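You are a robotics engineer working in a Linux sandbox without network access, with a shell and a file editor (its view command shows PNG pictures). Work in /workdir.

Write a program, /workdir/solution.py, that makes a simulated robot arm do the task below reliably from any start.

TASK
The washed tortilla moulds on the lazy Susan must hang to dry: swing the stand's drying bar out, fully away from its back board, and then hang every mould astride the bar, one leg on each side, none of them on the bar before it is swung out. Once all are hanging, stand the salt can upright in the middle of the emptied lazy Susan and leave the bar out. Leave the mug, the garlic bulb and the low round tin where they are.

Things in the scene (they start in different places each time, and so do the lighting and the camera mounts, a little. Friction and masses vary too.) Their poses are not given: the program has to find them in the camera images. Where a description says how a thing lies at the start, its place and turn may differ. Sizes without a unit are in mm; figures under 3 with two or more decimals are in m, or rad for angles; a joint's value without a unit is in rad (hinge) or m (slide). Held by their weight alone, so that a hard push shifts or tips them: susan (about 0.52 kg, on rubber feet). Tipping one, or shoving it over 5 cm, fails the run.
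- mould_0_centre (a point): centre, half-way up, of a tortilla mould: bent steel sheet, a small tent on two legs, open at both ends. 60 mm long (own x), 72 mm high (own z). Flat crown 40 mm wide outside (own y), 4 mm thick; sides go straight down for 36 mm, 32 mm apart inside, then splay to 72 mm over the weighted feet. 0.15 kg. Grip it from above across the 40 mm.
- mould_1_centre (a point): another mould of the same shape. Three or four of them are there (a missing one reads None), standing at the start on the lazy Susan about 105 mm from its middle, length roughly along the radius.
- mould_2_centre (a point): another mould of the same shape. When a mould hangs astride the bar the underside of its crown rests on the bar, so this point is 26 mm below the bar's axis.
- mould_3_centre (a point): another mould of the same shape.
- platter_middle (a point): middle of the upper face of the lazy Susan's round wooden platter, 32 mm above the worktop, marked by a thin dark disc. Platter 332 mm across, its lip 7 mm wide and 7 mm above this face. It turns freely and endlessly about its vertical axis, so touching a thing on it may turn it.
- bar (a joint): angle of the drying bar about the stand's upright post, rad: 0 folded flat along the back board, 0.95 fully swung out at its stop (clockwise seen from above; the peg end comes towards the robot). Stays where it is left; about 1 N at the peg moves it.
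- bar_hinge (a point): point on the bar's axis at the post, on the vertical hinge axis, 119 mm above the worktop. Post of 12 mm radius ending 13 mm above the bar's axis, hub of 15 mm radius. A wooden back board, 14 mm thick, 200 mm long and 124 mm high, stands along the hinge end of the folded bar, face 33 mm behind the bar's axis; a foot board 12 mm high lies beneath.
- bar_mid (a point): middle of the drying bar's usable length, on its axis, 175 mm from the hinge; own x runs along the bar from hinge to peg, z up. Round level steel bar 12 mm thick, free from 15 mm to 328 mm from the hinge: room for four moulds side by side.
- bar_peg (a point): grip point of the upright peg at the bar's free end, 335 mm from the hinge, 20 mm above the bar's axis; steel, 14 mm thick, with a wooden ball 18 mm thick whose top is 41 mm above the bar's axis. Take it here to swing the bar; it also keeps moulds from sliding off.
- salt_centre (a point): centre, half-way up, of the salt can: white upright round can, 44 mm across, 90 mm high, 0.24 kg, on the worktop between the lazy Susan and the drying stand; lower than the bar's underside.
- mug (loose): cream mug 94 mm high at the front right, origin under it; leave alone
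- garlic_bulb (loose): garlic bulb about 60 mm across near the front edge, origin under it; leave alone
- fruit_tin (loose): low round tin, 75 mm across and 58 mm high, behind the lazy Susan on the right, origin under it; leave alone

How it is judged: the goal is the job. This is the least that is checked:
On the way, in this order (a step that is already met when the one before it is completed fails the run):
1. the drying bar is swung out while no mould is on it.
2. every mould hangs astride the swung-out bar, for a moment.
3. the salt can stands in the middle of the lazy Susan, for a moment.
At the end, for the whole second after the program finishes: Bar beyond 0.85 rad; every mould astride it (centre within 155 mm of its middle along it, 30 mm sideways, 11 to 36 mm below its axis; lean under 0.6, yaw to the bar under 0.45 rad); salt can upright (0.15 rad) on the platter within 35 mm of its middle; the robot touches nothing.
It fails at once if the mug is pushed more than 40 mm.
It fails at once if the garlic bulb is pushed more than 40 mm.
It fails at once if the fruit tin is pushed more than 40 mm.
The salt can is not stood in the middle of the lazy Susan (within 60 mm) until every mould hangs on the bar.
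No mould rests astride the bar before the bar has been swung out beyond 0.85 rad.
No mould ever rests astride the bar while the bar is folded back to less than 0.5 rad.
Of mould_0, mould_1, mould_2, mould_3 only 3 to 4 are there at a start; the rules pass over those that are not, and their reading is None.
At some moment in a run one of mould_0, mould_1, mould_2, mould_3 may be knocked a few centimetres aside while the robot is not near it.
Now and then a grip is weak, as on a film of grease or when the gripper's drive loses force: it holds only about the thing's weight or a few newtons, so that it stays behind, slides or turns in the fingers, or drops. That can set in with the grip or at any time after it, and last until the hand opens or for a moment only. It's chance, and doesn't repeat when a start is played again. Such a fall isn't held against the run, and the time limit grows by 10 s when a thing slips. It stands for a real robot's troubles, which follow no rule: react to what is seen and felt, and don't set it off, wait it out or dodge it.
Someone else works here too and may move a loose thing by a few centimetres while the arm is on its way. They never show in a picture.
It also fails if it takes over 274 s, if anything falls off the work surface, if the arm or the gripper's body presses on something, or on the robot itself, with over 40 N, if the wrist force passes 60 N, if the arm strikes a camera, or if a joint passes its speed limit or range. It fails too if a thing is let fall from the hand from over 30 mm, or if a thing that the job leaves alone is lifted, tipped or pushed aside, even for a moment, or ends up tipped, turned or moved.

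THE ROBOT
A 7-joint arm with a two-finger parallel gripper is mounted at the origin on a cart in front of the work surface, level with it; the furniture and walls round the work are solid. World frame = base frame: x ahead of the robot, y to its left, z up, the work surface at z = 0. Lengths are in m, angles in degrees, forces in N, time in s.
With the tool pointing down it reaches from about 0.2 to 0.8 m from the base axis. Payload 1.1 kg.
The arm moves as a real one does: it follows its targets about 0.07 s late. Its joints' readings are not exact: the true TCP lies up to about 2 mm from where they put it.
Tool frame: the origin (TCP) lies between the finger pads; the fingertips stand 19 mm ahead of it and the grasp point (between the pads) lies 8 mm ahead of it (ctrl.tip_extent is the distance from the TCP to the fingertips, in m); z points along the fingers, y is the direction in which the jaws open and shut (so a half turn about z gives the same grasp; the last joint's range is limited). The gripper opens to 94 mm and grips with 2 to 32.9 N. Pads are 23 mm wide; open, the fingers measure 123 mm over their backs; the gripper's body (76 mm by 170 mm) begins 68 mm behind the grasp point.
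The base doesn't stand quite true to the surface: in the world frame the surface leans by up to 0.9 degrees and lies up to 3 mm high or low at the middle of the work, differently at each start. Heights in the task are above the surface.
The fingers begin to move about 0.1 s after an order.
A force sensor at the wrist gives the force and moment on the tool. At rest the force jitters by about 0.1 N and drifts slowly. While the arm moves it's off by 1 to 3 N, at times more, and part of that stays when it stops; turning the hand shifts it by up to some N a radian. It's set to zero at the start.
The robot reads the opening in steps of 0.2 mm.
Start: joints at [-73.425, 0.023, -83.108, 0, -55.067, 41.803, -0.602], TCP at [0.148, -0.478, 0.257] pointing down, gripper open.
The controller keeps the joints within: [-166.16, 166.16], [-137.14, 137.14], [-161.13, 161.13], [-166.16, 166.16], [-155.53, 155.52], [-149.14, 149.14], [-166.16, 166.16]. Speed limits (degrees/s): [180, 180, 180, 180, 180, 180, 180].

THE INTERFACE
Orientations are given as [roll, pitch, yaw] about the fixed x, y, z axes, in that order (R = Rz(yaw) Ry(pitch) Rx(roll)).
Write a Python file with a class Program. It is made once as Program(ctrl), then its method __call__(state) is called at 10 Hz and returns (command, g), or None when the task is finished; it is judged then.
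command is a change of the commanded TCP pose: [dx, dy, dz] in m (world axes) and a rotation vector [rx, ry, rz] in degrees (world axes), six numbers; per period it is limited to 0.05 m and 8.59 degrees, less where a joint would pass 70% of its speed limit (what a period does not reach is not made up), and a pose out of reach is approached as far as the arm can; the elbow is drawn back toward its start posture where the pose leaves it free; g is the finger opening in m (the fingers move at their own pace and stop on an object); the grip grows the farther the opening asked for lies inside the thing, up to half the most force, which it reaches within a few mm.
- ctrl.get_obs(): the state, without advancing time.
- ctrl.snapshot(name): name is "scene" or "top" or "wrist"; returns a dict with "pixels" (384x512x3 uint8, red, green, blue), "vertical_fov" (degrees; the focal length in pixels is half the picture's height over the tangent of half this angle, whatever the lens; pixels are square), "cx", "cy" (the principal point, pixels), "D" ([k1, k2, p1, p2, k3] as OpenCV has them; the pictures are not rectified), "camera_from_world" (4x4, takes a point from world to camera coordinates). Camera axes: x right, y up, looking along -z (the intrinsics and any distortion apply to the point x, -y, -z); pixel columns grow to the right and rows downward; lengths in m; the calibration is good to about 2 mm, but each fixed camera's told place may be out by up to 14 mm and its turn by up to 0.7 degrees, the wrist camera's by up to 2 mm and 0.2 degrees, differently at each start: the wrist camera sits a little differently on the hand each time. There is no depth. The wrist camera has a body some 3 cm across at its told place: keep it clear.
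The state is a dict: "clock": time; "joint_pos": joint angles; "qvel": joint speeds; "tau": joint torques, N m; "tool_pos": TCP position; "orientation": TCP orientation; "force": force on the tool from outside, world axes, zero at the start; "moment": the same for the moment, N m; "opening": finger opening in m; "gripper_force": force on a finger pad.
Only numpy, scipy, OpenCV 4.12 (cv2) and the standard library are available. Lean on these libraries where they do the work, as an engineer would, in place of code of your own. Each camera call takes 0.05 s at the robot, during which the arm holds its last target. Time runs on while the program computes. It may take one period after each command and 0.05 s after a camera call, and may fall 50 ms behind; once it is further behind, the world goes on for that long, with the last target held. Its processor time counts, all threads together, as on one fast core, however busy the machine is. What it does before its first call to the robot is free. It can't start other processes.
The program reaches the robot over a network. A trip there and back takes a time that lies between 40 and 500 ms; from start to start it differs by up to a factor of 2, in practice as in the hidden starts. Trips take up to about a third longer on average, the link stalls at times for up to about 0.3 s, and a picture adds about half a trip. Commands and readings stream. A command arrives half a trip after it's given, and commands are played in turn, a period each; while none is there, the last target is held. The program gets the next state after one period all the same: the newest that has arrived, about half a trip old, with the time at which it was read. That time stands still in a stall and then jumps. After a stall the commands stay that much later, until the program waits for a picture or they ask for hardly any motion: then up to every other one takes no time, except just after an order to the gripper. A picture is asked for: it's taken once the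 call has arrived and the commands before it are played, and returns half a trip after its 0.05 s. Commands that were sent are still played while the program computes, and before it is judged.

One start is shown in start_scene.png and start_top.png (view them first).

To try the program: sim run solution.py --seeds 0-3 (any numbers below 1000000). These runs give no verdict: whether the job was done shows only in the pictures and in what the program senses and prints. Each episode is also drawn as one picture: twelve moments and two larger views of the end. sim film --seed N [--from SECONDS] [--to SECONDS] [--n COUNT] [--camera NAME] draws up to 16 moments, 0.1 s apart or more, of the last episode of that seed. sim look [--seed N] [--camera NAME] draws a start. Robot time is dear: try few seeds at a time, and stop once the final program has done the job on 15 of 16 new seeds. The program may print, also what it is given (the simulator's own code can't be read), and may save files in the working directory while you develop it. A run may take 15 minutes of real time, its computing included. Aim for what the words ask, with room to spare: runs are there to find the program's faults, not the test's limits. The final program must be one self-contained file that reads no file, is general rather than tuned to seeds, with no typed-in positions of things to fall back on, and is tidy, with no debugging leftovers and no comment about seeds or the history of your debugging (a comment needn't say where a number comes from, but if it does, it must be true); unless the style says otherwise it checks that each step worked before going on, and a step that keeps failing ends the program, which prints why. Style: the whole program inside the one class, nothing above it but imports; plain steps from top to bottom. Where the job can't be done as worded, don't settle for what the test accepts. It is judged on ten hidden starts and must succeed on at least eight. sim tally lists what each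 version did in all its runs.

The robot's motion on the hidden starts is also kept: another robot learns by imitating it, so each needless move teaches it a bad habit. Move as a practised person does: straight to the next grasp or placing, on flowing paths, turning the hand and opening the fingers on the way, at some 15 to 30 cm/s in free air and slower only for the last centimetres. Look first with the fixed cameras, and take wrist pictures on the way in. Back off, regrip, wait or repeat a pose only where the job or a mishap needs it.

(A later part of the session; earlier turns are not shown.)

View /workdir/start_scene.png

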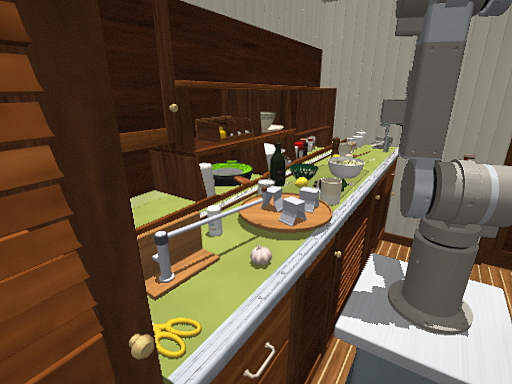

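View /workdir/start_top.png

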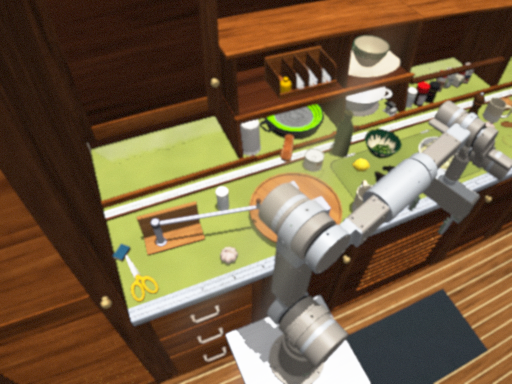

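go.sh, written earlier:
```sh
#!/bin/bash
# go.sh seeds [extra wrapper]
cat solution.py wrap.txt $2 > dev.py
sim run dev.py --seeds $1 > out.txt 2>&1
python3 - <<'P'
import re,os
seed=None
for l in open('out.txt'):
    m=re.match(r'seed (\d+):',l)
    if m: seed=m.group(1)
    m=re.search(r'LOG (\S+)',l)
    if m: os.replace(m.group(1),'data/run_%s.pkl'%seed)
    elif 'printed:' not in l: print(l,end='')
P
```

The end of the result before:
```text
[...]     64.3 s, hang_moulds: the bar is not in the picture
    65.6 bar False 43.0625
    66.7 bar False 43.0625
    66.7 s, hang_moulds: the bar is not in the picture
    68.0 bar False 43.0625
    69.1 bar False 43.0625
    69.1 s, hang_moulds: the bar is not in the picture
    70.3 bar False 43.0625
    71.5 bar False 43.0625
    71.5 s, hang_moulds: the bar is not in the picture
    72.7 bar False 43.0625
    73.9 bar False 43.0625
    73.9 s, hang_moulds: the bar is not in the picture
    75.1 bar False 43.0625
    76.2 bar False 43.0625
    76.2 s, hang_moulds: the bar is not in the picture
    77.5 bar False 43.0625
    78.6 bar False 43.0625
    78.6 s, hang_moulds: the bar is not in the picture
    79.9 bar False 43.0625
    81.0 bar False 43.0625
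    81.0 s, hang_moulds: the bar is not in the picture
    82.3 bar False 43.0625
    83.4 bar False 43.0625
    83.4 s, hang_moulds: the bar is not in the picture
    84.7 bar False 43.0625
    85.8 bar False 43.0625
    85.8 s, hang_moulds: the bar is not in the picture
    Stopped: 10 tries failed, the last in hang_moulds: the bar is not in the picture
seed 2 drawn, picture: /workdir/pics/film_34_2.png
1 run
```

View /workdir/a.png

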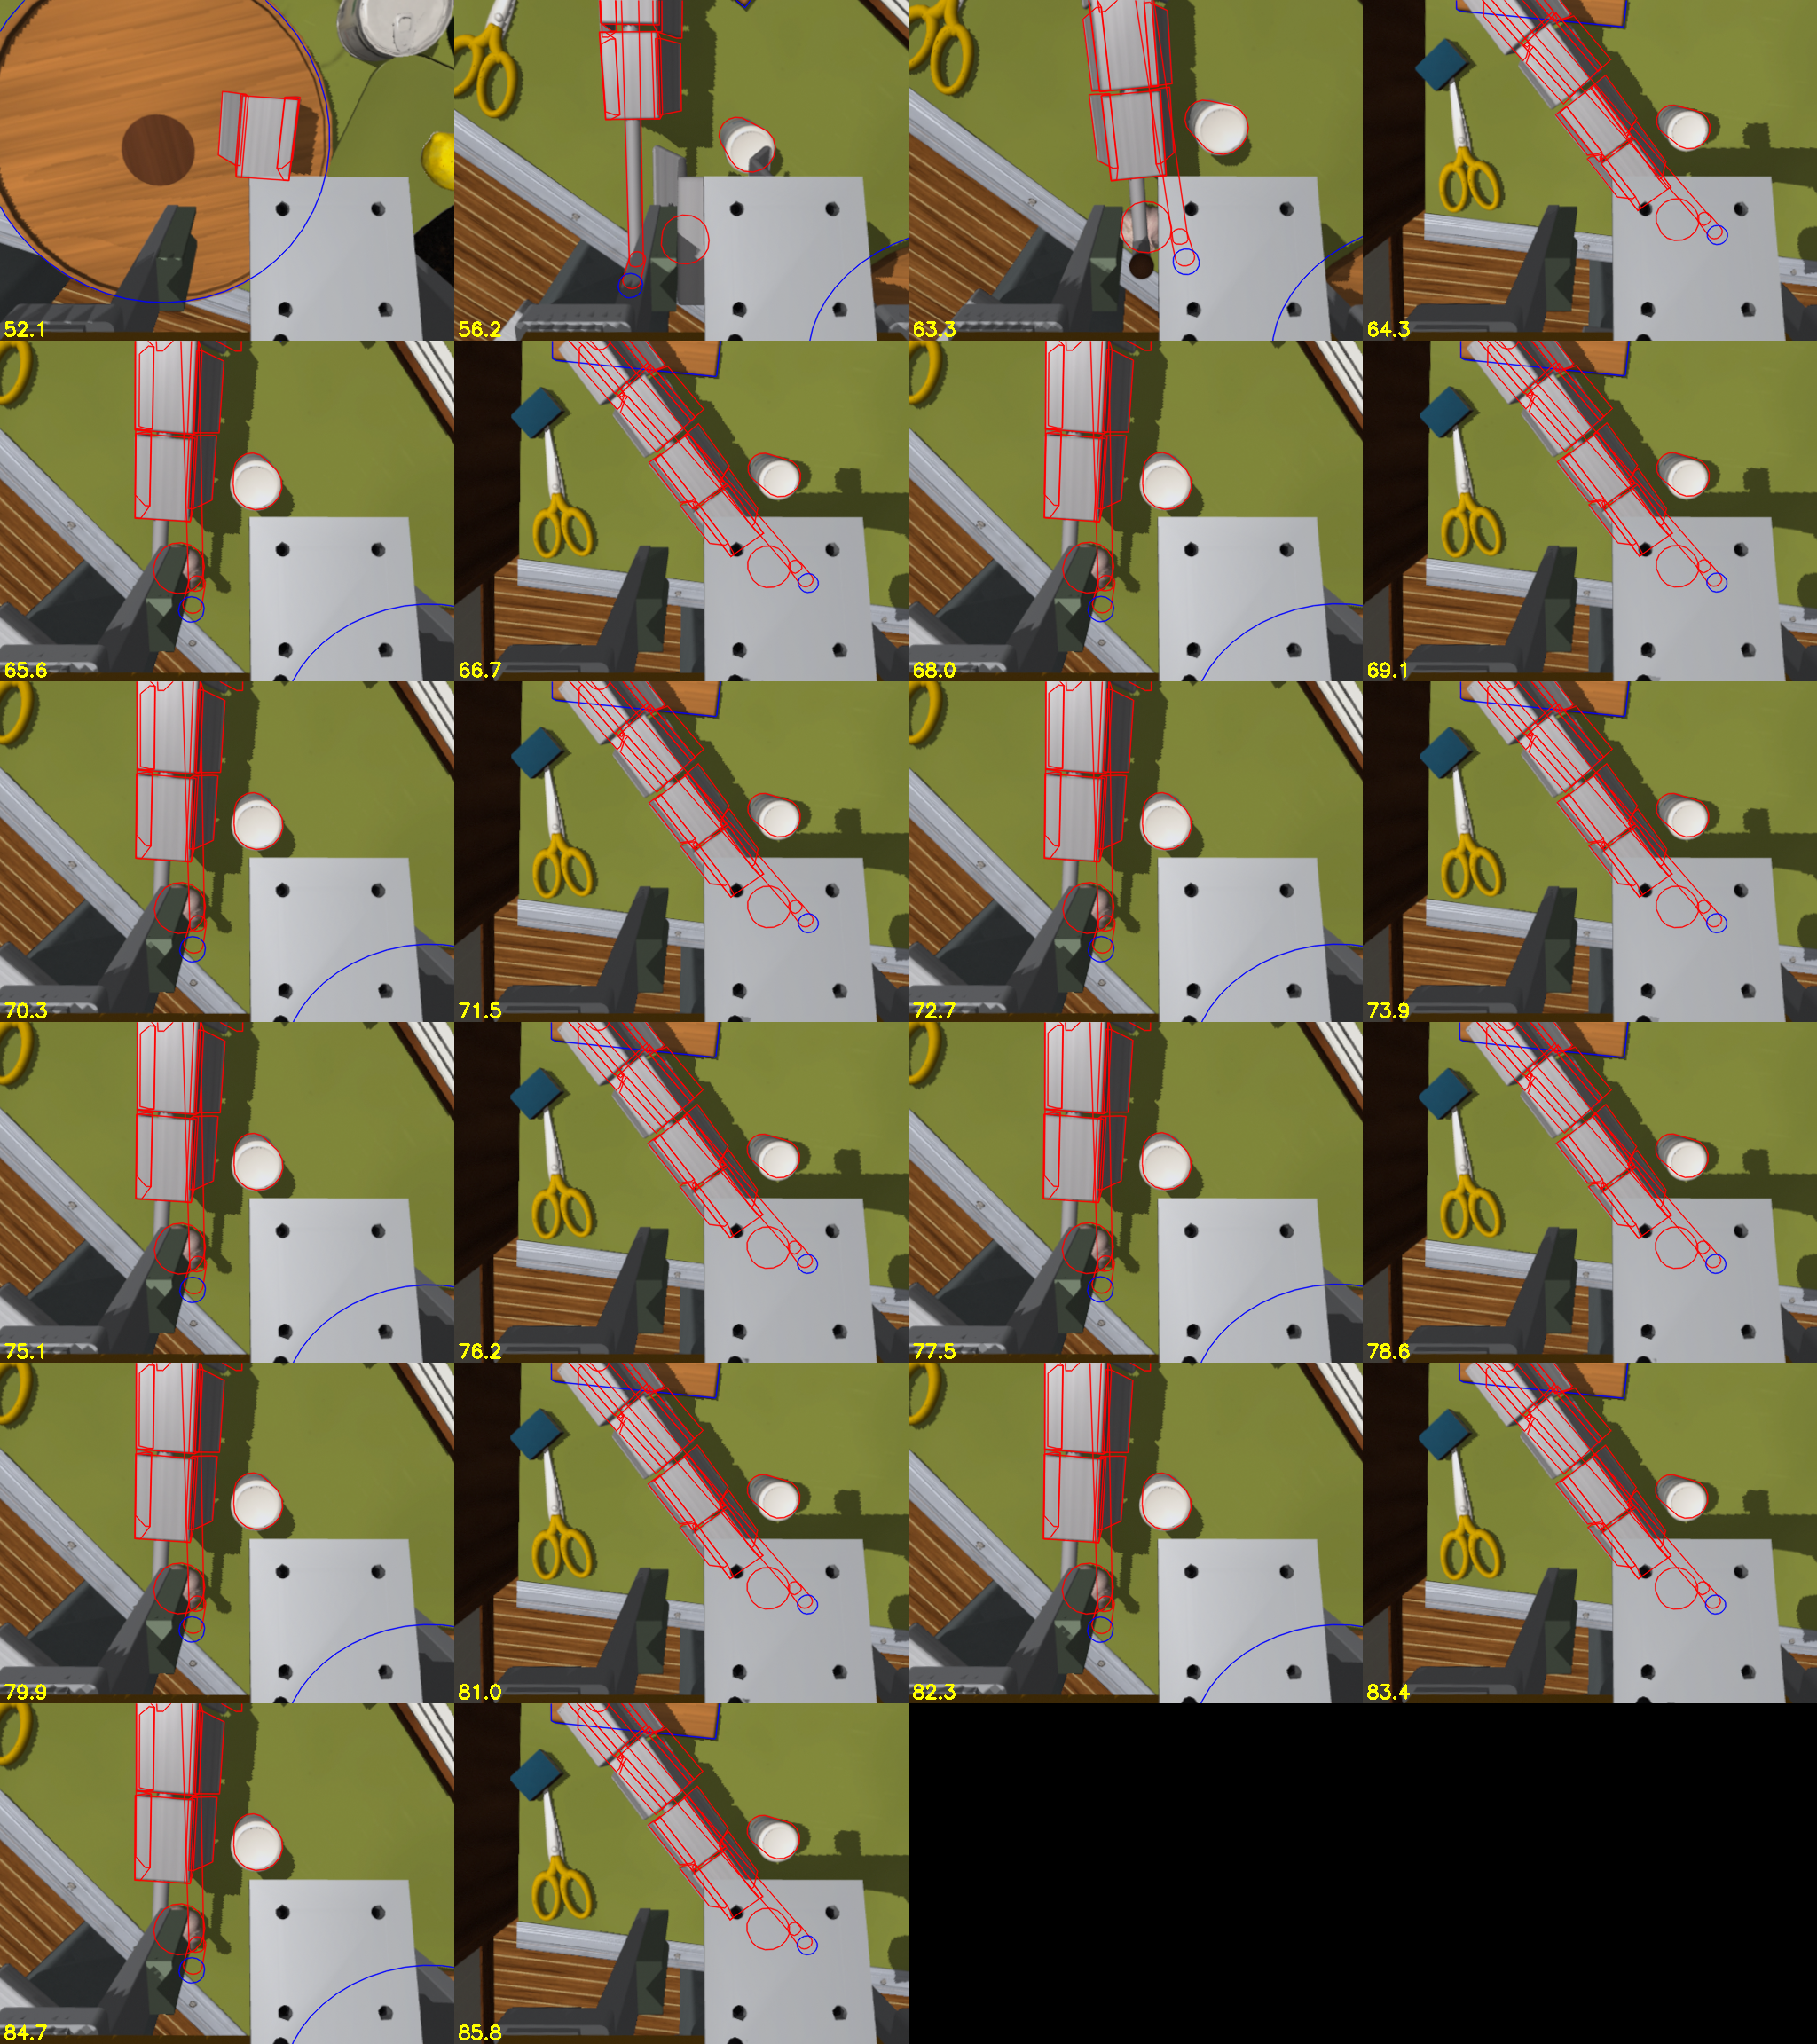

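```bash
cd /workdir && cat -n solution.py | sed -n 1,460p
```

```bash
cd /workdir && cat -n solution.py | sed -n 460,920p
```

```bash
cd /workdir && cat go.sh wrap.txt gap.txt replay.py show.py; sim tally
```

```text
     1	from dataclasses import dataclass
     2	from itertools import product
     3	from types import SimpleNamespace
     4	
     5	import cv2
     6	import numpy as np
     7	from scipy.interpolate import interp1d
     8	from scipy.optimize import minimize
     9	from scipy.spatial.transform import Rotation
    10	
    11	
    12	class Program:
    13	    """Swing the drying bar out, hang the moulds on it, stand the salt can on the lazy Susan.
    14	
    15	    Things are found by fitting their known outlines to pictures sorted into three colours.
    16	    A pose is [x, y, z, yaw, pitch, roll] in m and degrees; the hand points down at zero pitch
    17	    and roll. The steps are generators that yield one command per period.
    18	    """
    19	
    20	    GREY, WOOD, GREEN = 1, 2, 3
    21	    WORKTOP_X, WORKTOP_Y = (0.355, 0.69), (-0.45, 0.40)  # the green area that is searched
    22	    PLATTER_Z, PLATTER_RADIUS = 0.032, 0.166
    23	    BAR_Z, PEG_RADIUS, SWING = 0.119, 0.335, np.degrees(0.95)
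    24	    HANGING_Z, SPACING = BAR_Z - 0.026, 0.0665          # of the moulds' centres on the bar
    25	    HALF_HEIGHT = {"mould": 0.036, "can": 0.045, "garlic": 0.024}
    26	    FALLEN = (("mould", 0, 102.5), ("mould", 89, 0), ("can", 89, 0))  # pitch and roll of a thing that lies
    27	    UPRIGHT = 25                                         # most lean of a thing that is gripped as if it stood
    28	    ROUGH = 0.1                                          # Thing.seen for a pose from the top camera
    29	    CONTACT, BUMP = 4.5, 15                              # N: an expected touch, an unexpected one
    30	    CLEAR_Z = 0.215                                      # here the empty hand passes over everything
    31	    PERIOD, SPEED, ACCELERATION, CREEP = 0.1, 0.28, 0.7, 0.022
    32	    METRIC = np.array([1, 1, 1, 0.003, 0.006, 0.006])    # path length per m and per degree
    33	    UP = np.array([0, 0, 1.0, 0, 0, 0])
    34	
    35	    class Mishap(Exception):
    36	        """A step did not work and may be tried again."""
    37	
    38	    @dataclass(eq=False)
    39	    class Thing:
    40	        kind: str
    41	        pose: np.ndarray
    42	        seen: float            # share of its outline in the picture that gave the pose; 0 while it is lost
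    43	        handled: bool = False
    44	
    45	    def __init__(self, ctrl):
    46	        cv2.setNumThreads(1)
    47	        self.ctrl = ctrl
    48	        self.make_shapes()
    49	        self.things, self.held, self.hinge_known = [], None, False
    50	        self.steps = self.job()
    51	
    52	    def __call__(self, state):
    53	        self.state = state
    54	        try:
    55	            return next(self.steps, None)
    56	        except self.Mishap as reason:
    57	            print("Stopped:", reason)
    58	            return None
    59	
    60	    # ------------------------------------------------------------------ the job
    61	
    62	    def job(self):
    63	        self.pose = np.r_[self.state["tool_pos"], self.state["orientation"][2] % 360, 0, 0]
    64	        self.speed, self.opening = 0.0, self.state["opening"]
    65	        self.survey()
    66	        yield from self.attempt(self.look_at_platter)
    67	        yield from self.attempt(self.swing_bar)
    68	        yield from self.attempt(self.hang_moulds, tries=10)
    69	        yield from self.attempt(self.place_can)
    70	        print("Done:", len(self.hanging()), "moulds hang on the bar and the can stands on the lazy Susan.")
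    71	
    72	    def attempt(self, step, tries=5):
    73	        for _ in range(tries):
    74	            try:
    75	                return (yield from step())
    76	            except self.Mishap as mishap:
    77	                reason = f"{step.__name__}: {mishap}"
    78	                print(f"{self.state['clock']:.1f} s, {reason}")
    79	                yield from self.back_off()
    80	        raise self.Mishap(f"{tries} tries failed, the last in {reason}")
    81	
    82	    def survey(self):
    83	        """Find the platter, the stand, the can and the garlic with the top camera."""
    84	        view = self.picture("top")
    85	        self.platter = self.search(self.evidence(view, self.worktop()), "platter", self.WORKTOP_Y, step=0.05)
    86	        edge = self.platter[1] + self.PLATTER_RADIUS
    87	        votes = self.evidence(view, self.worktop(), self.shape("platter", self.platter))
    88	        self.stand = self.search(votes, "stand", (edge + 0.15, self.WORKTOP_Y[1]), yaw=270)
    89	        self.bar = max((self.stand - [0, 0, 0, angle, 0, 0] for angle in np.arange(0, self.SWING)),
    90	                       key=lambda pose: self.score([votes], self.shape("bar", pose)))
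    91	        between, readings = (edge - 0.02, self.stand[1]), []
    92	        for order in (("can", "garlic"), ("garlic", "can")):  # both are pale: keep the pairing that explains more
    93	            total, things = 0, []
    94	            for kind in order:
    95	                votes = self.evidence(view, self.worktop(between), self.furniture() + self.outlines(things))
    96	                pose = self.search(votes, kind, between, z=self.HALF_HEIGHT[kind])
    97	                total += self.score([votes], self.shape(kind, pose))
    98	                things.append(self.Thing(kind, pose, self.ROUGH))
    99	            readings.append((total, things))
   100	        self.things = max(readings, key=lambda reading: reading[0])[1]
   101	        self.can, self.garlic = sorted(self.things, key=lambda thing: thing.kind)
   102	
   103	    def look_at_platter(self):
   104	        """Measure the platter and the moulds on it while passing over them."""
   105	        yield from self.move([self.raised(), self.above(self.platter, 160, 0.31, back=0.055)], end_speed=0.15)
   106	        view = self.picture("wrist")
   107	        votes = self.evidence(view, self.worktop())
   108	        self.platter = self.refit([votes], "platter", self.platter, [0.01, 0.01, 0.004])
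   109	        if self.score([votes], self.shape("platter", self.platter)) < 15000:
   110	            raise self.Mishap("the lazy Susan is not in the picture")
   111	        self.track([view])
   112	
   113	    def swing_bar(self):
   114	        """Take the peg loosely between the fingers and lead it round until the stop is felt."""
   115	        along, z = (0.17, 0.31) if self.hinge_known else (0.3, 0.26)
   116	        yield from self.move([self.raised(), self.above(self.on_bar(along), 185, z, back=0.045)], end_speed=0.1, opening=0.05)
   117	        view = self.picture("wrist")
   118	        if not (self.measure_bar(view) if self.hinge_known else self.measure_peg(view)):
   119	            raise self.Mishap("the bar is not in the picture")
   120	        self.track([view])
   121	        stop, grip = self.stand[3] - self.SWING, self.peg_pose(self.bar[3])
   122	        yield from self.move([grip + 0.06 * self.UP, grip])
   123	        yield from self.close(0.020)
   124	        arc = [self.peg_pose(direction) for direction in np.linspace(self.bar[3], stop - 6, 14)[1:]]
   125	        if (yield from self.move(arc, top_speed=0.22, creep=np.radians(6.8) * self.PEG_RADIUS)) < self.CONTACT:
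   126	            raise self.Mishap("the bar's stop was not felt")
   127	        reach = self.state["tool_pos"] - self.bar[:3]
   128	        direction = np.degrees(np.arctan2(reach[1], reach[0])) % 360 + 0.5  # the peg trails in the loose grip
   129	        self.shift_bar(np.r_[self.bar[:3], direction, 0, 0])
   130	        if not self.bar_is_out():
   131	            raise self.Mishap("the bar stopped short")
   132	        self.stand[3] = direction + self.SWING
   133	        yield from self.let_go(0.045)
   134	
   135	    def hang_moulds(self):
   136	        while self.waiting() or (yield from self.more_to_hang()):
   137	            yield from self.clear_the_way()
   138	            if self.waiting() and (yield from self.fetch(self.next_mould())):
   139	                yield from self.hang()
   140	
   141	    def clear_the_way(self):
   142	        """Put right what a mishap or a knock has left wrong; usually there is nothing to do."""
   143	        if self.held:
   144	            yield from self.set_aside()
   145	        if not self.bar_is_out():
   146	            yield from self.swing_bar()
   147	        while len(self.free_slots()) < sum(mould.seen > 0 for mould in self.waiting()):
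   148	            yield from self.close_gap()
   149	        if not self.can.seen:
   150	            yield from self.look_for(self.can)
   151	        along, aside, _ = self.bar_frame(self.can.pose)
   152	        if self.waiting() and abs(aside) < 0.061 and abs(along - self.next_slot()) < 0.055:
   153	            yield from self.fetch(self.can)
   154	            yield from self.set_aside()
   155	
   156	    def close_gap(self):
   157	        """Slide the innermost mould that has been knocked outwards back along the bar."""
   158	        slot = self.first_slot()
   159	        for mould in sorted(self.hanging(), key=lambda mould: self.bar_frame(mould.pose)[0]):
   160	            along = self.bar_frame(mould.pose)[0]
   161	            if along > slot + 0.008:
   162	                break
   163	            slot = along + self.SPACING
   164	        else:
   165	            raise self.Mishap("no room is left on the bar")
   166	        mould.pose = self.hung_at(along)
   167	        grip = self.plan_grip(mould)
   168	        yield from self.move([self.raised(0.19), grip.pose + 0.07 * self.UP, grip.pose], opening=grip.opening)
   169	        yield from self.grasp(mould, grip)
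   170	        seat = self.hand_for(self.hung_at(slot)[:3], self.bar[3])
   171	        yield from self.put_down(seat, [self.pose + 0.012 * self.UP, seat + 0.012 * self.UP])
   172	
   173	    def hang(self):
   174	        """Carry the held mould to the bar, look at the bar on the way in, and lower the mould astride it."""
   175	        yield from self.move([self.raised(0.225), self.beside_bar(self.next_slot(), 0.235)], end_speed=0.12)
   176	        view = self.picture("wrist")
   177	        if not self.measure_bar(view) or not self.bar_is_out():
   178	            raise self.Mishap("the bar is not out")
   179	        self.track([view])
   180	        seat = self.hand_for(self.hung_at(self.next_slot())[:3], self.bar[3])
   181	        try:
   182	            error = yield from self.put_down(seat, [seat + 0.11 * self.UP], least_push=2)
   183	        except self.Mishap:
   184	            if self.held:  # the can may have been moved into the way
   185	                self.can.seen = 0
   186	            raise
   187	        self.bar[2] += np.clip(error, -0.005, 0.005)
   188	
   189	    def more_to_hang(self):
   190	        """See that the last mould hangs too, that the bar is still out and that the platter is empty."""
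   191	        last = max((self.bar_frame(mould.pose)[0] for mould in self.hanging()), default=0.1)
   192	        yield from self.move([self.raised(0.2), self.beside_bar(last + 0.035, 0.225)], end_speed=0.1)
   193	        view = self.picture("wrist")
   194	        self.measure_bar(view)
   195	        self.track([view])
   196	        if len(self.hanging()) < 4 and not self.waiting():
   197	            place = self.left_on_platter(self.picture("scene"))
   198	            if place is not None:
   199	                yield from self.look_over(place)
   200	        if len(self.hanging()) < 3 and not self.waiting():
   201	            self.things.append(self.Thing("mould", self.platter.copy(), seen=0, handled=True))
   202	        return self.waiting() or not self.bar_is_out()
   203	
   204	    def place_can(self):
   205	        if not (yield from self.fetch(self.can)):
   206	            return
   207	        seat = self.hand_for(np.r_[self.platter[:2], self.resting_z("can", self.platter)], self.pose[3])
   208	        yield from self.put_down(seat, [self.raised(seat[2] + 0.05), seat + 0.045 * self.UP])
   209	        yield from self.move([self.raised(0.19), self.above(self.platter, self.pose[3], 0.21, back=0.03)])
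   210	        if self.can not in self.track([self.picture("wrist")]):
   211	            self.can.seen = 0
   212	        if not self.in_place(self.can):
   213	            raise self.Mishap("the can does not stand in the middle")
   214	
   215	    # ------------------------------------------------------------------ handling
   216	
   217	    def fetch(self, thing):
   218	        """Get a thing upright into the hand; false if it turns out to need no fetching."""
   219	        for _ in range(4):
   220	            if not self.held and not (yield from self.pick(thing)):
   221	                return False
   222	            if self.lean(self.held.pose) < self.UPRIGHT:
   223	                return True
   224	            yield from self.set_aside()
   225	        raise self.Mishap(f"the {thing.kind} will not stand up")
   226	
   227	    def pick(self, thing):
   228	        """Reach for a thing, take a last look at it on the way in, and grip it."""
   229	        views = [] if thing.seen else (yield from self.look_for(thing))
   230	        if thing not in self.things or self.in_place(thing):
   231	            return False
   232	        grip = self.plan_grip(thing)
   233	        look = self.above(thing.pose, grip.pose[3], 0.2, back=0.05 if views else 0.035)
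   234	        yield from self.move([self.raised(), look], end_speed=0.1, opening=grip.opening)
   235	        if thing not in self.track(views + [self.picture("wrist")]):
   236	            thing.seen = 0
   237	        if thing.seen < 0.3:
   238	            raise self.Mishap(f"the {thing.kind} is not where it was")
   239	        if self.in_place(thing):
   240	            return False
   241	        grip = self.plan_grip(thing)
   242	        if grip.room < -0.01:
   243	            raise self.Mishap(f"there is no room to grip the {thing.kind}")
   244	        along, aside, _ = self.bar_frame(thing.pose)
   245	        over = np.r_[grip.pose[:2], 0.19 if grip.lean or abs(aside) < 0.11 else 0.155, grip.pose[3:]]
   246	        yield from self.move([over, grip.pose], opening=grip.opening)
   247	        yield from self.grasp(thing, grip)
   248	        if abs(aside) < 0.055 and along < self.PEG_RADIUS + 0.05:  # draw it out from under the bar
   249	            away = (np.copysign(0.075, aside) - aside) * self.heading(self.bar[3] + 90)
   250	            yield from self.move([self.pose + 0.008 * self.UP, self.pose + np.r_[away, 0, 0, 0] + 0.01 * self.UP])
   251	        return True
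   252	
   253	    def grasp(self, thing, grip):
   254	        yield from self.close(grip.width - 0.01)
   255	        if abs(self.state["opening"] - grip.width) > 0.004:
   256	            thing.seen = 0
   257	            raise self.Mishap(f"the fingers did not close on the {thing.kind}")
   258	        if self.state["gripper_force"] < 8:
   259	            raise self.Mishap("the grip is weak")
   260	        self.held, self.grip, thing.handled = thing, grip, True
   261	
   262	    def look_over(self, place):
   263	        yield from self.move([self.raised(), self.above(place, 185, 0.3, back=0.06)], opening=0.07)
   264	        yield from self.settle()
   265	        view = self.picture("wrist")
   266	        self.track([view])
   267	        return view
   268	
   269	    def look_for(self, thing):
   270	        """Look round for a lost thing, first where it was last; returns the view that shows it."""
   271	        ys = np.linspace(self.platter[1], self.stand[1] - 0.08, 3)
   272	        spots = sorted(product((0.43, 0.52, 0.61), ys, [0.0]), key=lambda spot: self.apart(spot, thing.pose))
   273	        turned_away = thing.kind == "mould" and not thing.handled  # it can only have moved on or with the platter
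   274	        for spot in [self.platter if turned_away else thing.pose, *map(np.array, spots)]:
   275	            view = yield from self.look_over(spot)
   276	            if thing.seen:
   277	                return [view]
   278	            if turned_away:  # it is listed at its new place, or the last look at the platter will find it
   279	                self.things.remove(thing)
   280	                return []
   281	        raise self.Mishap(f"the {thing.kind} is nowhere to be seen")
   282	
   283	    def put_down(self, seat, via, least_push=-np.inf):
   284	        """Lower the held thing until it rests, and let go; returns how far above the seat that was."""
   285	        if (yield from self.move([*via, seat - 0.012 * self.UP], bend=0.035, creep=0.018)) < least_push:
   286	            raise self.Mishap(f"the {self.held.kind} was not felt to rest")
   287	        self.held.pose, self.held = self.carried(seat), None
   288	        yield from self.let_go(min(self.grip.width + 0.02, 0.09))
   289	        return self.pose[2] - seat[2]
   290	
   291	    def set_aside(self):
   292	        """Set the held thing down in a free place, tilting the hand to stand it up if it was lying."""
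   293	        thing, seat = self.held, self.free_seat()
   294	        yield from self.put_down(seat, [self.raised(0.225), np.r_[seat[:2], 0.225, seat[3:]]])
   295	        thing.seen = 0
   296	
   297	    def back_off(self):
   298	        """After a mishap: stop pressing, open the hand if it is empty, and rise."""
   299	        self.speed = 0.0
   300	        if not self.held:
   301	            self.opening = np.clip(self.state["opening"] + 0.025, max(self.opening, 0.06), 0.09)
   302	        if np.linalg.norm(self.state["force"]) > 8:
   303	            yield self.command(np.r_[self.state["tool_pos"], self.pose[3:]], guarded=False)
   304	        yield from self.move([self.raised()], guarded=False)
   305	
   306	    # ------------------------------------------------------------------ planning
   307	
   308	    def on_bar(self, along):
   309	        return self.bar[:3] + along * self.heading(self.bar[3])
   310	
   311	    def hung_at(self, along):
   312	        return self.above(self.on_bar(along), self.bar[3], self.bar[2] + self.HANGING_Z)
   313	
   314	    def bar_frame(self, pose):
   315	        """How far along the bar a place is, how far to the platter's side of it, and how high."""
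   316	        return self.rotation(self.bar).inv().apply(pose[:3] - self.bar[:3])
   317	
   318	    def bar_is_out(self):
   319	        return self.stand[3] - self.bar[3] > self.SWING - 3
   320	
   321	    def hangs(self, thing):
   322	        along, aside, z = self.bar_frame(thing.pose)
   323	        return thing.kind == "mould" and thing.seen > 0 and 0 < along < self.PEG_RADIUS and abs(aside) < 0.025 and z > 0.075
   324	
   325	    def in_place(self, thing):
   326	        if thing is self.can:
   327	            return thing.seen > 0 and self.lean(thing.pose) < 8 and self.apart(thing.pose, self.platter) < 0.015
   328	        return self.hangs(thing)
   329	
   330	    def hanging(self):
   331	        return [thing for thing in self.things if self.hangs(thing)]
   332	
   333	    def waiting(self):
   334	        return [thing for thing in self.things if thing.kind == "mould" and not self.hangs(thing)]
   335	
   336	    def next_mould(self):
   337	        """A lost mould first, otherwise the one nearest to the stand that leaves room for the fingers."""
   338	        return max(self.waiting(), key=lambda mould: (not mould.seen, self.plan_grip(mould).room > 0, mould.pose[1]))
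   339	
   340	    def first_slot(self):
   341	        """The place on the bar nearest to the hinge that keeps the hand off the cupboard."""
   342	        return max(0.055, (self.WORKTOP_Y[1] - 0.11 - self.bar[1]) / self.heading(self.bar[3])[1])
   343	
   344	    def free_slots(self):
   345	        taken, slots = [self.bar_frame(mould.pose)[0] for mould in self.hanging()], []
   346	        for along in np.arange(self.first_slot(), 0.295, 0.001):
   347	            if all(abs(along - other) > self.SPACING for other in taken + slots):
   348	                slots.append(along)
   349	        return slots
   350	
   351	    def next_slot(self):
   352	        slots = self.free_slots()
   353	        if not slots:
   354	            raise self.Mishap("the bar has no free place")
   355	        return slots[0]
   356	
   357	    def resting_z(self, kind, place):
   358	        on_platter = self.apart(place, self.platter) < self.PLATTER_RADIUS
   359	        return self.platter[2] + self.PLATTER_Z * on_platter + self.HALF_HEIGHT[kind]
   360	
   361	    def laid(self, kind, pose):
   362	        """The pose moved up or down until the thing rests on the platter or the worktop."""
   363	        lowest = min(corners[:, 2].min() for _, corners in self.shape(kind, pose))
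   364	        return pose + (self.resting_z(kind, pose) - self.HALF_HEIGHT[kind] - lowest) * self.UP
   365	
   366	    def raised(self, z=CLEAR_Z):
   367	        return np.r_[self.pose[:2], max(z, self.pose[2]), self.pose[3:]]
   368	
   369	    def above(self, place, yaw, z, back=0.0):
   370	        """The hand at height z over a place, drawn back so that the wrist camera sees the place."""
   371	        return np.r_[(place[:3] + back * self.heading(yaw))[:2], z, yaw, 0, 0]
   372	
   373	    def beside_bar(self, along, z):
   374	        """The hand on the platter's side of the bar, from where the wrist camera sees past what it holds."""
   375	        return self.above(self.on_bar(along) + 0.05 * self.heading(self.bar[3] + 90), self.bar[3], z)
   376	
   377	    def peg_pose(self, direction):
   378	        """The hand at the peg when the bar points in a direction; it turns half as far as the bar."""
   379	        peg = self.bar[:3] + self.PEG_RADIUS * self.heading(direction)
   380	        return self.above(peg, (direction + self.stand[3] - self.SWING) / 2, self.bar[2] + 0.156)
   381	
   382	    def carried(self, hand):
   383	        """The pose of the held thing when the hand is at a pose."""
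   384	        turn = self.rotation(hand) * self.rotation(self.grip.pose).inv()
   385	        return np.r_[hand[:3] + turn.apply((self.held.pose - self.grip.pose)[:3]),
   386	                     (turn * self.rotation(self.held.pose)).as_euler("ZYX", degrees=True)]
   387	
   388	    def hand_for(self, centre, yaw, pitch=0.0):
   389	        """The pose of the hand that brings the held thing's centre to a point."""
   390	        return np.r_[centre - self.carried(np.r_[0, 0, 0, yaw, pitch, 0])[:3], yaw, pitch, 0]
   391	
   392	    def plan_grip(self, thing):
   393	        """The plainest grip that leaves the hand clear. A lying thing is taken with the hand leaning its way."""
   394	        own_x, own_y, own_z = self.rotation(thing.pose).as_matrix().T
   395	        lying, is_can = self.lean(thing.pose) > self.UPRIGHT, thing.kind == "can"
   396	        by_ends = lying and not is_can and abs(own_x[2]) < abs(own_y[2])
   397	        width = 0.044 if is_can else 0.060 if by_ends else 0.040
   398	        if is_can and not lying:
   399	            yaws = [self.pose[3] + turn for turn in (0, -30, 30, -60, 60, -90, 90)]
   400	        else:
   401	            along = own_z if is_can else np.cross(own_x if by_ends else own_y, [0, 0, 1])
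   402	            near = np.clip(self.pose[3], 150, 195)
   403	            yaws = near + (np.degrees(np.arctan2(along[1], along[0])) - near + 90) % 180 - 90 + np.array([0, 180, -180])
   404	        pads = thing.pose[:3] + own_z * (0.02 if not is_can else 0.005 if lying else 0.028)
   405	        heights, grips = self.height_map(thing), []
   406	        for tilt, rise, gap, shift, yaw in product((0.5, 0.3, 0) if lying else [0], (0.004, 0.008) if lying else (0, 0.011),
   407	                                                   (0.028, 0.014), [0] if lying or is_can else (0, 0.012, -0.012), yaws):
   408	            if not 50 < yaw < 290:
   409	                continue
   410	            lean = np.clip(np.degrees(np.arctan2(own_z @ self.heading(yaw), own_z[2])), -105, 105) * lying
   411	            pose = np.r_[pads + shift * own_x + [0, 0, rise], yaw, lean * tilt, 0]
   412	            pose[:3] += self.rotation(pose).apply([0, 0, 0.008])
   413	            room = self.room(heights, pose, width + gap)
   414	            grips.append(SimpleNamespace(pose=pose, width=width, opening=width + gap, lean=lean, room=room))
   415	            if room > 0.004:
   416	                break
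   417	        return max(grips, key=lambda grip: grip.room)
   418	
   419	    def free_seat(self):
   420	        """Where the hand can set the held thing down, standing if it can tilt that far, otherwise as it lay."""
   421	        kind, pitch = self.held.kind, self.grip.pose[4] - self.grip.lean
   422	        pitches = [np.clip(pitch, -55, 55)] if abs(pitch) < 75 else [self.grip.pose[4], -50, 50]
   423	        heights = self.height_map(self.held)
   424	        ring = np.array([radius * self.heading(angle) for radius in (0.02, 0.04, 0.06) for angle in range(0, 360, 20)])
   425	        places = product(np.arange(0.41, 0.64, 0.02), np.arange(self.platter[1] - 0.1, self.WORKTOP_Y[1] - 0.14, 0.02), [0.0])
   426	        for place in sorted(map(np.array, places), key=lambda place: self.apart(place, self.pose)):
   427	            ground = self.height_at(heights, place + ring)
   428	            if np.ptp(ground) > 0 or ground[0] > 0.05 or 0.1 < self.apart(place, self.platter) < 0.2 \
   429	                    or abs(self.bar_frame(place)[1]) < 0.09 or kind == "can" and self.waiting() and ground[0] > 0.01:
   430	                continue
   431	            for yaw in sorted(range(90, 271, 30), key=lambda yaw: abs(yaw - self.pose[3])):
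   432	                centre = self.laid(kind, np.r_[place, self.carried(np.r_[place, yaw, pitches[0], 0])[3:]])[:3]
   433	                seat = self.hand_for(centre, yaw, pitches[0])
   434	                if all(self.room(heights, np.r_[seat[:4], each, 0], self.grip.opening) > 0 for each in pitches):
   435	                    return seat
   436	        raise self.Mishap(f"there is no free place for the {kind}")
   437	
   438	    def height_map(self, without):
   439	        """How high everything but one thing stands, in mm on a 2 mm grid; 255 is a wall."""
   440	        def block(xs, ys, height):
   441	            return height, np.array(list(product(xs, ys, [0.0])))
   442	
   443	        (_, back), (_, left) = self.WORKTOP_X, self.WORKTOP_Y
   444	        solid = self.furniture() + self.outlines(thing for thing in self.things if thing is not without and thing.seen)
   445	        tops = sorted(((int(1000 * corners[:, 2].max()), corners) for _, corners in solid), key=lambda top: top[0])
   446	        clutter = block((0.3, 1), (-1, self.platter[1] - 0.12), 90)
   447	        walls = [block((back + 0.08, 1), (-1, 1), 255), block((0.3, 1), (left, 1), 255), block((0, 0.2), (-0.2, 0.2), 255)]
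   448	        plan = SimpleNamespace(colour=np.zeros((700, 500)), matrix=np.array([[500, 0, 0, 0], [0, 500, 0, 400], [0, 0, 0, 1]]))
   449	        _, heights = self.paint(plan, [block((0, 1), (-1, 1), 0), clutter, block((back, 1), (-1, 1), 30), *tops, *walls])
   450	        return cv2.dilate(heights, np.ones((5, 5), np.uint8))
   451	
   452	    @staticmethod
   453	    def height_at(heights, points):
   454	        cells = np.clip(points[:, :2] * 500 + [0, 400], 0, [499, 699]).astype(int)
   455	        found = heights[cells[:, 1], cells[:, 0]]
   456	        return np.where(found == 255, 1.0, found / 1000)
   457	
   458	    def room(self, heights, hand, opening):
   459	        """The least gap between the hand at a pose and what lies below it."""
   460	        fingers = [(x, side * (opening / 2 + y), z) for x, side, y, z in
```

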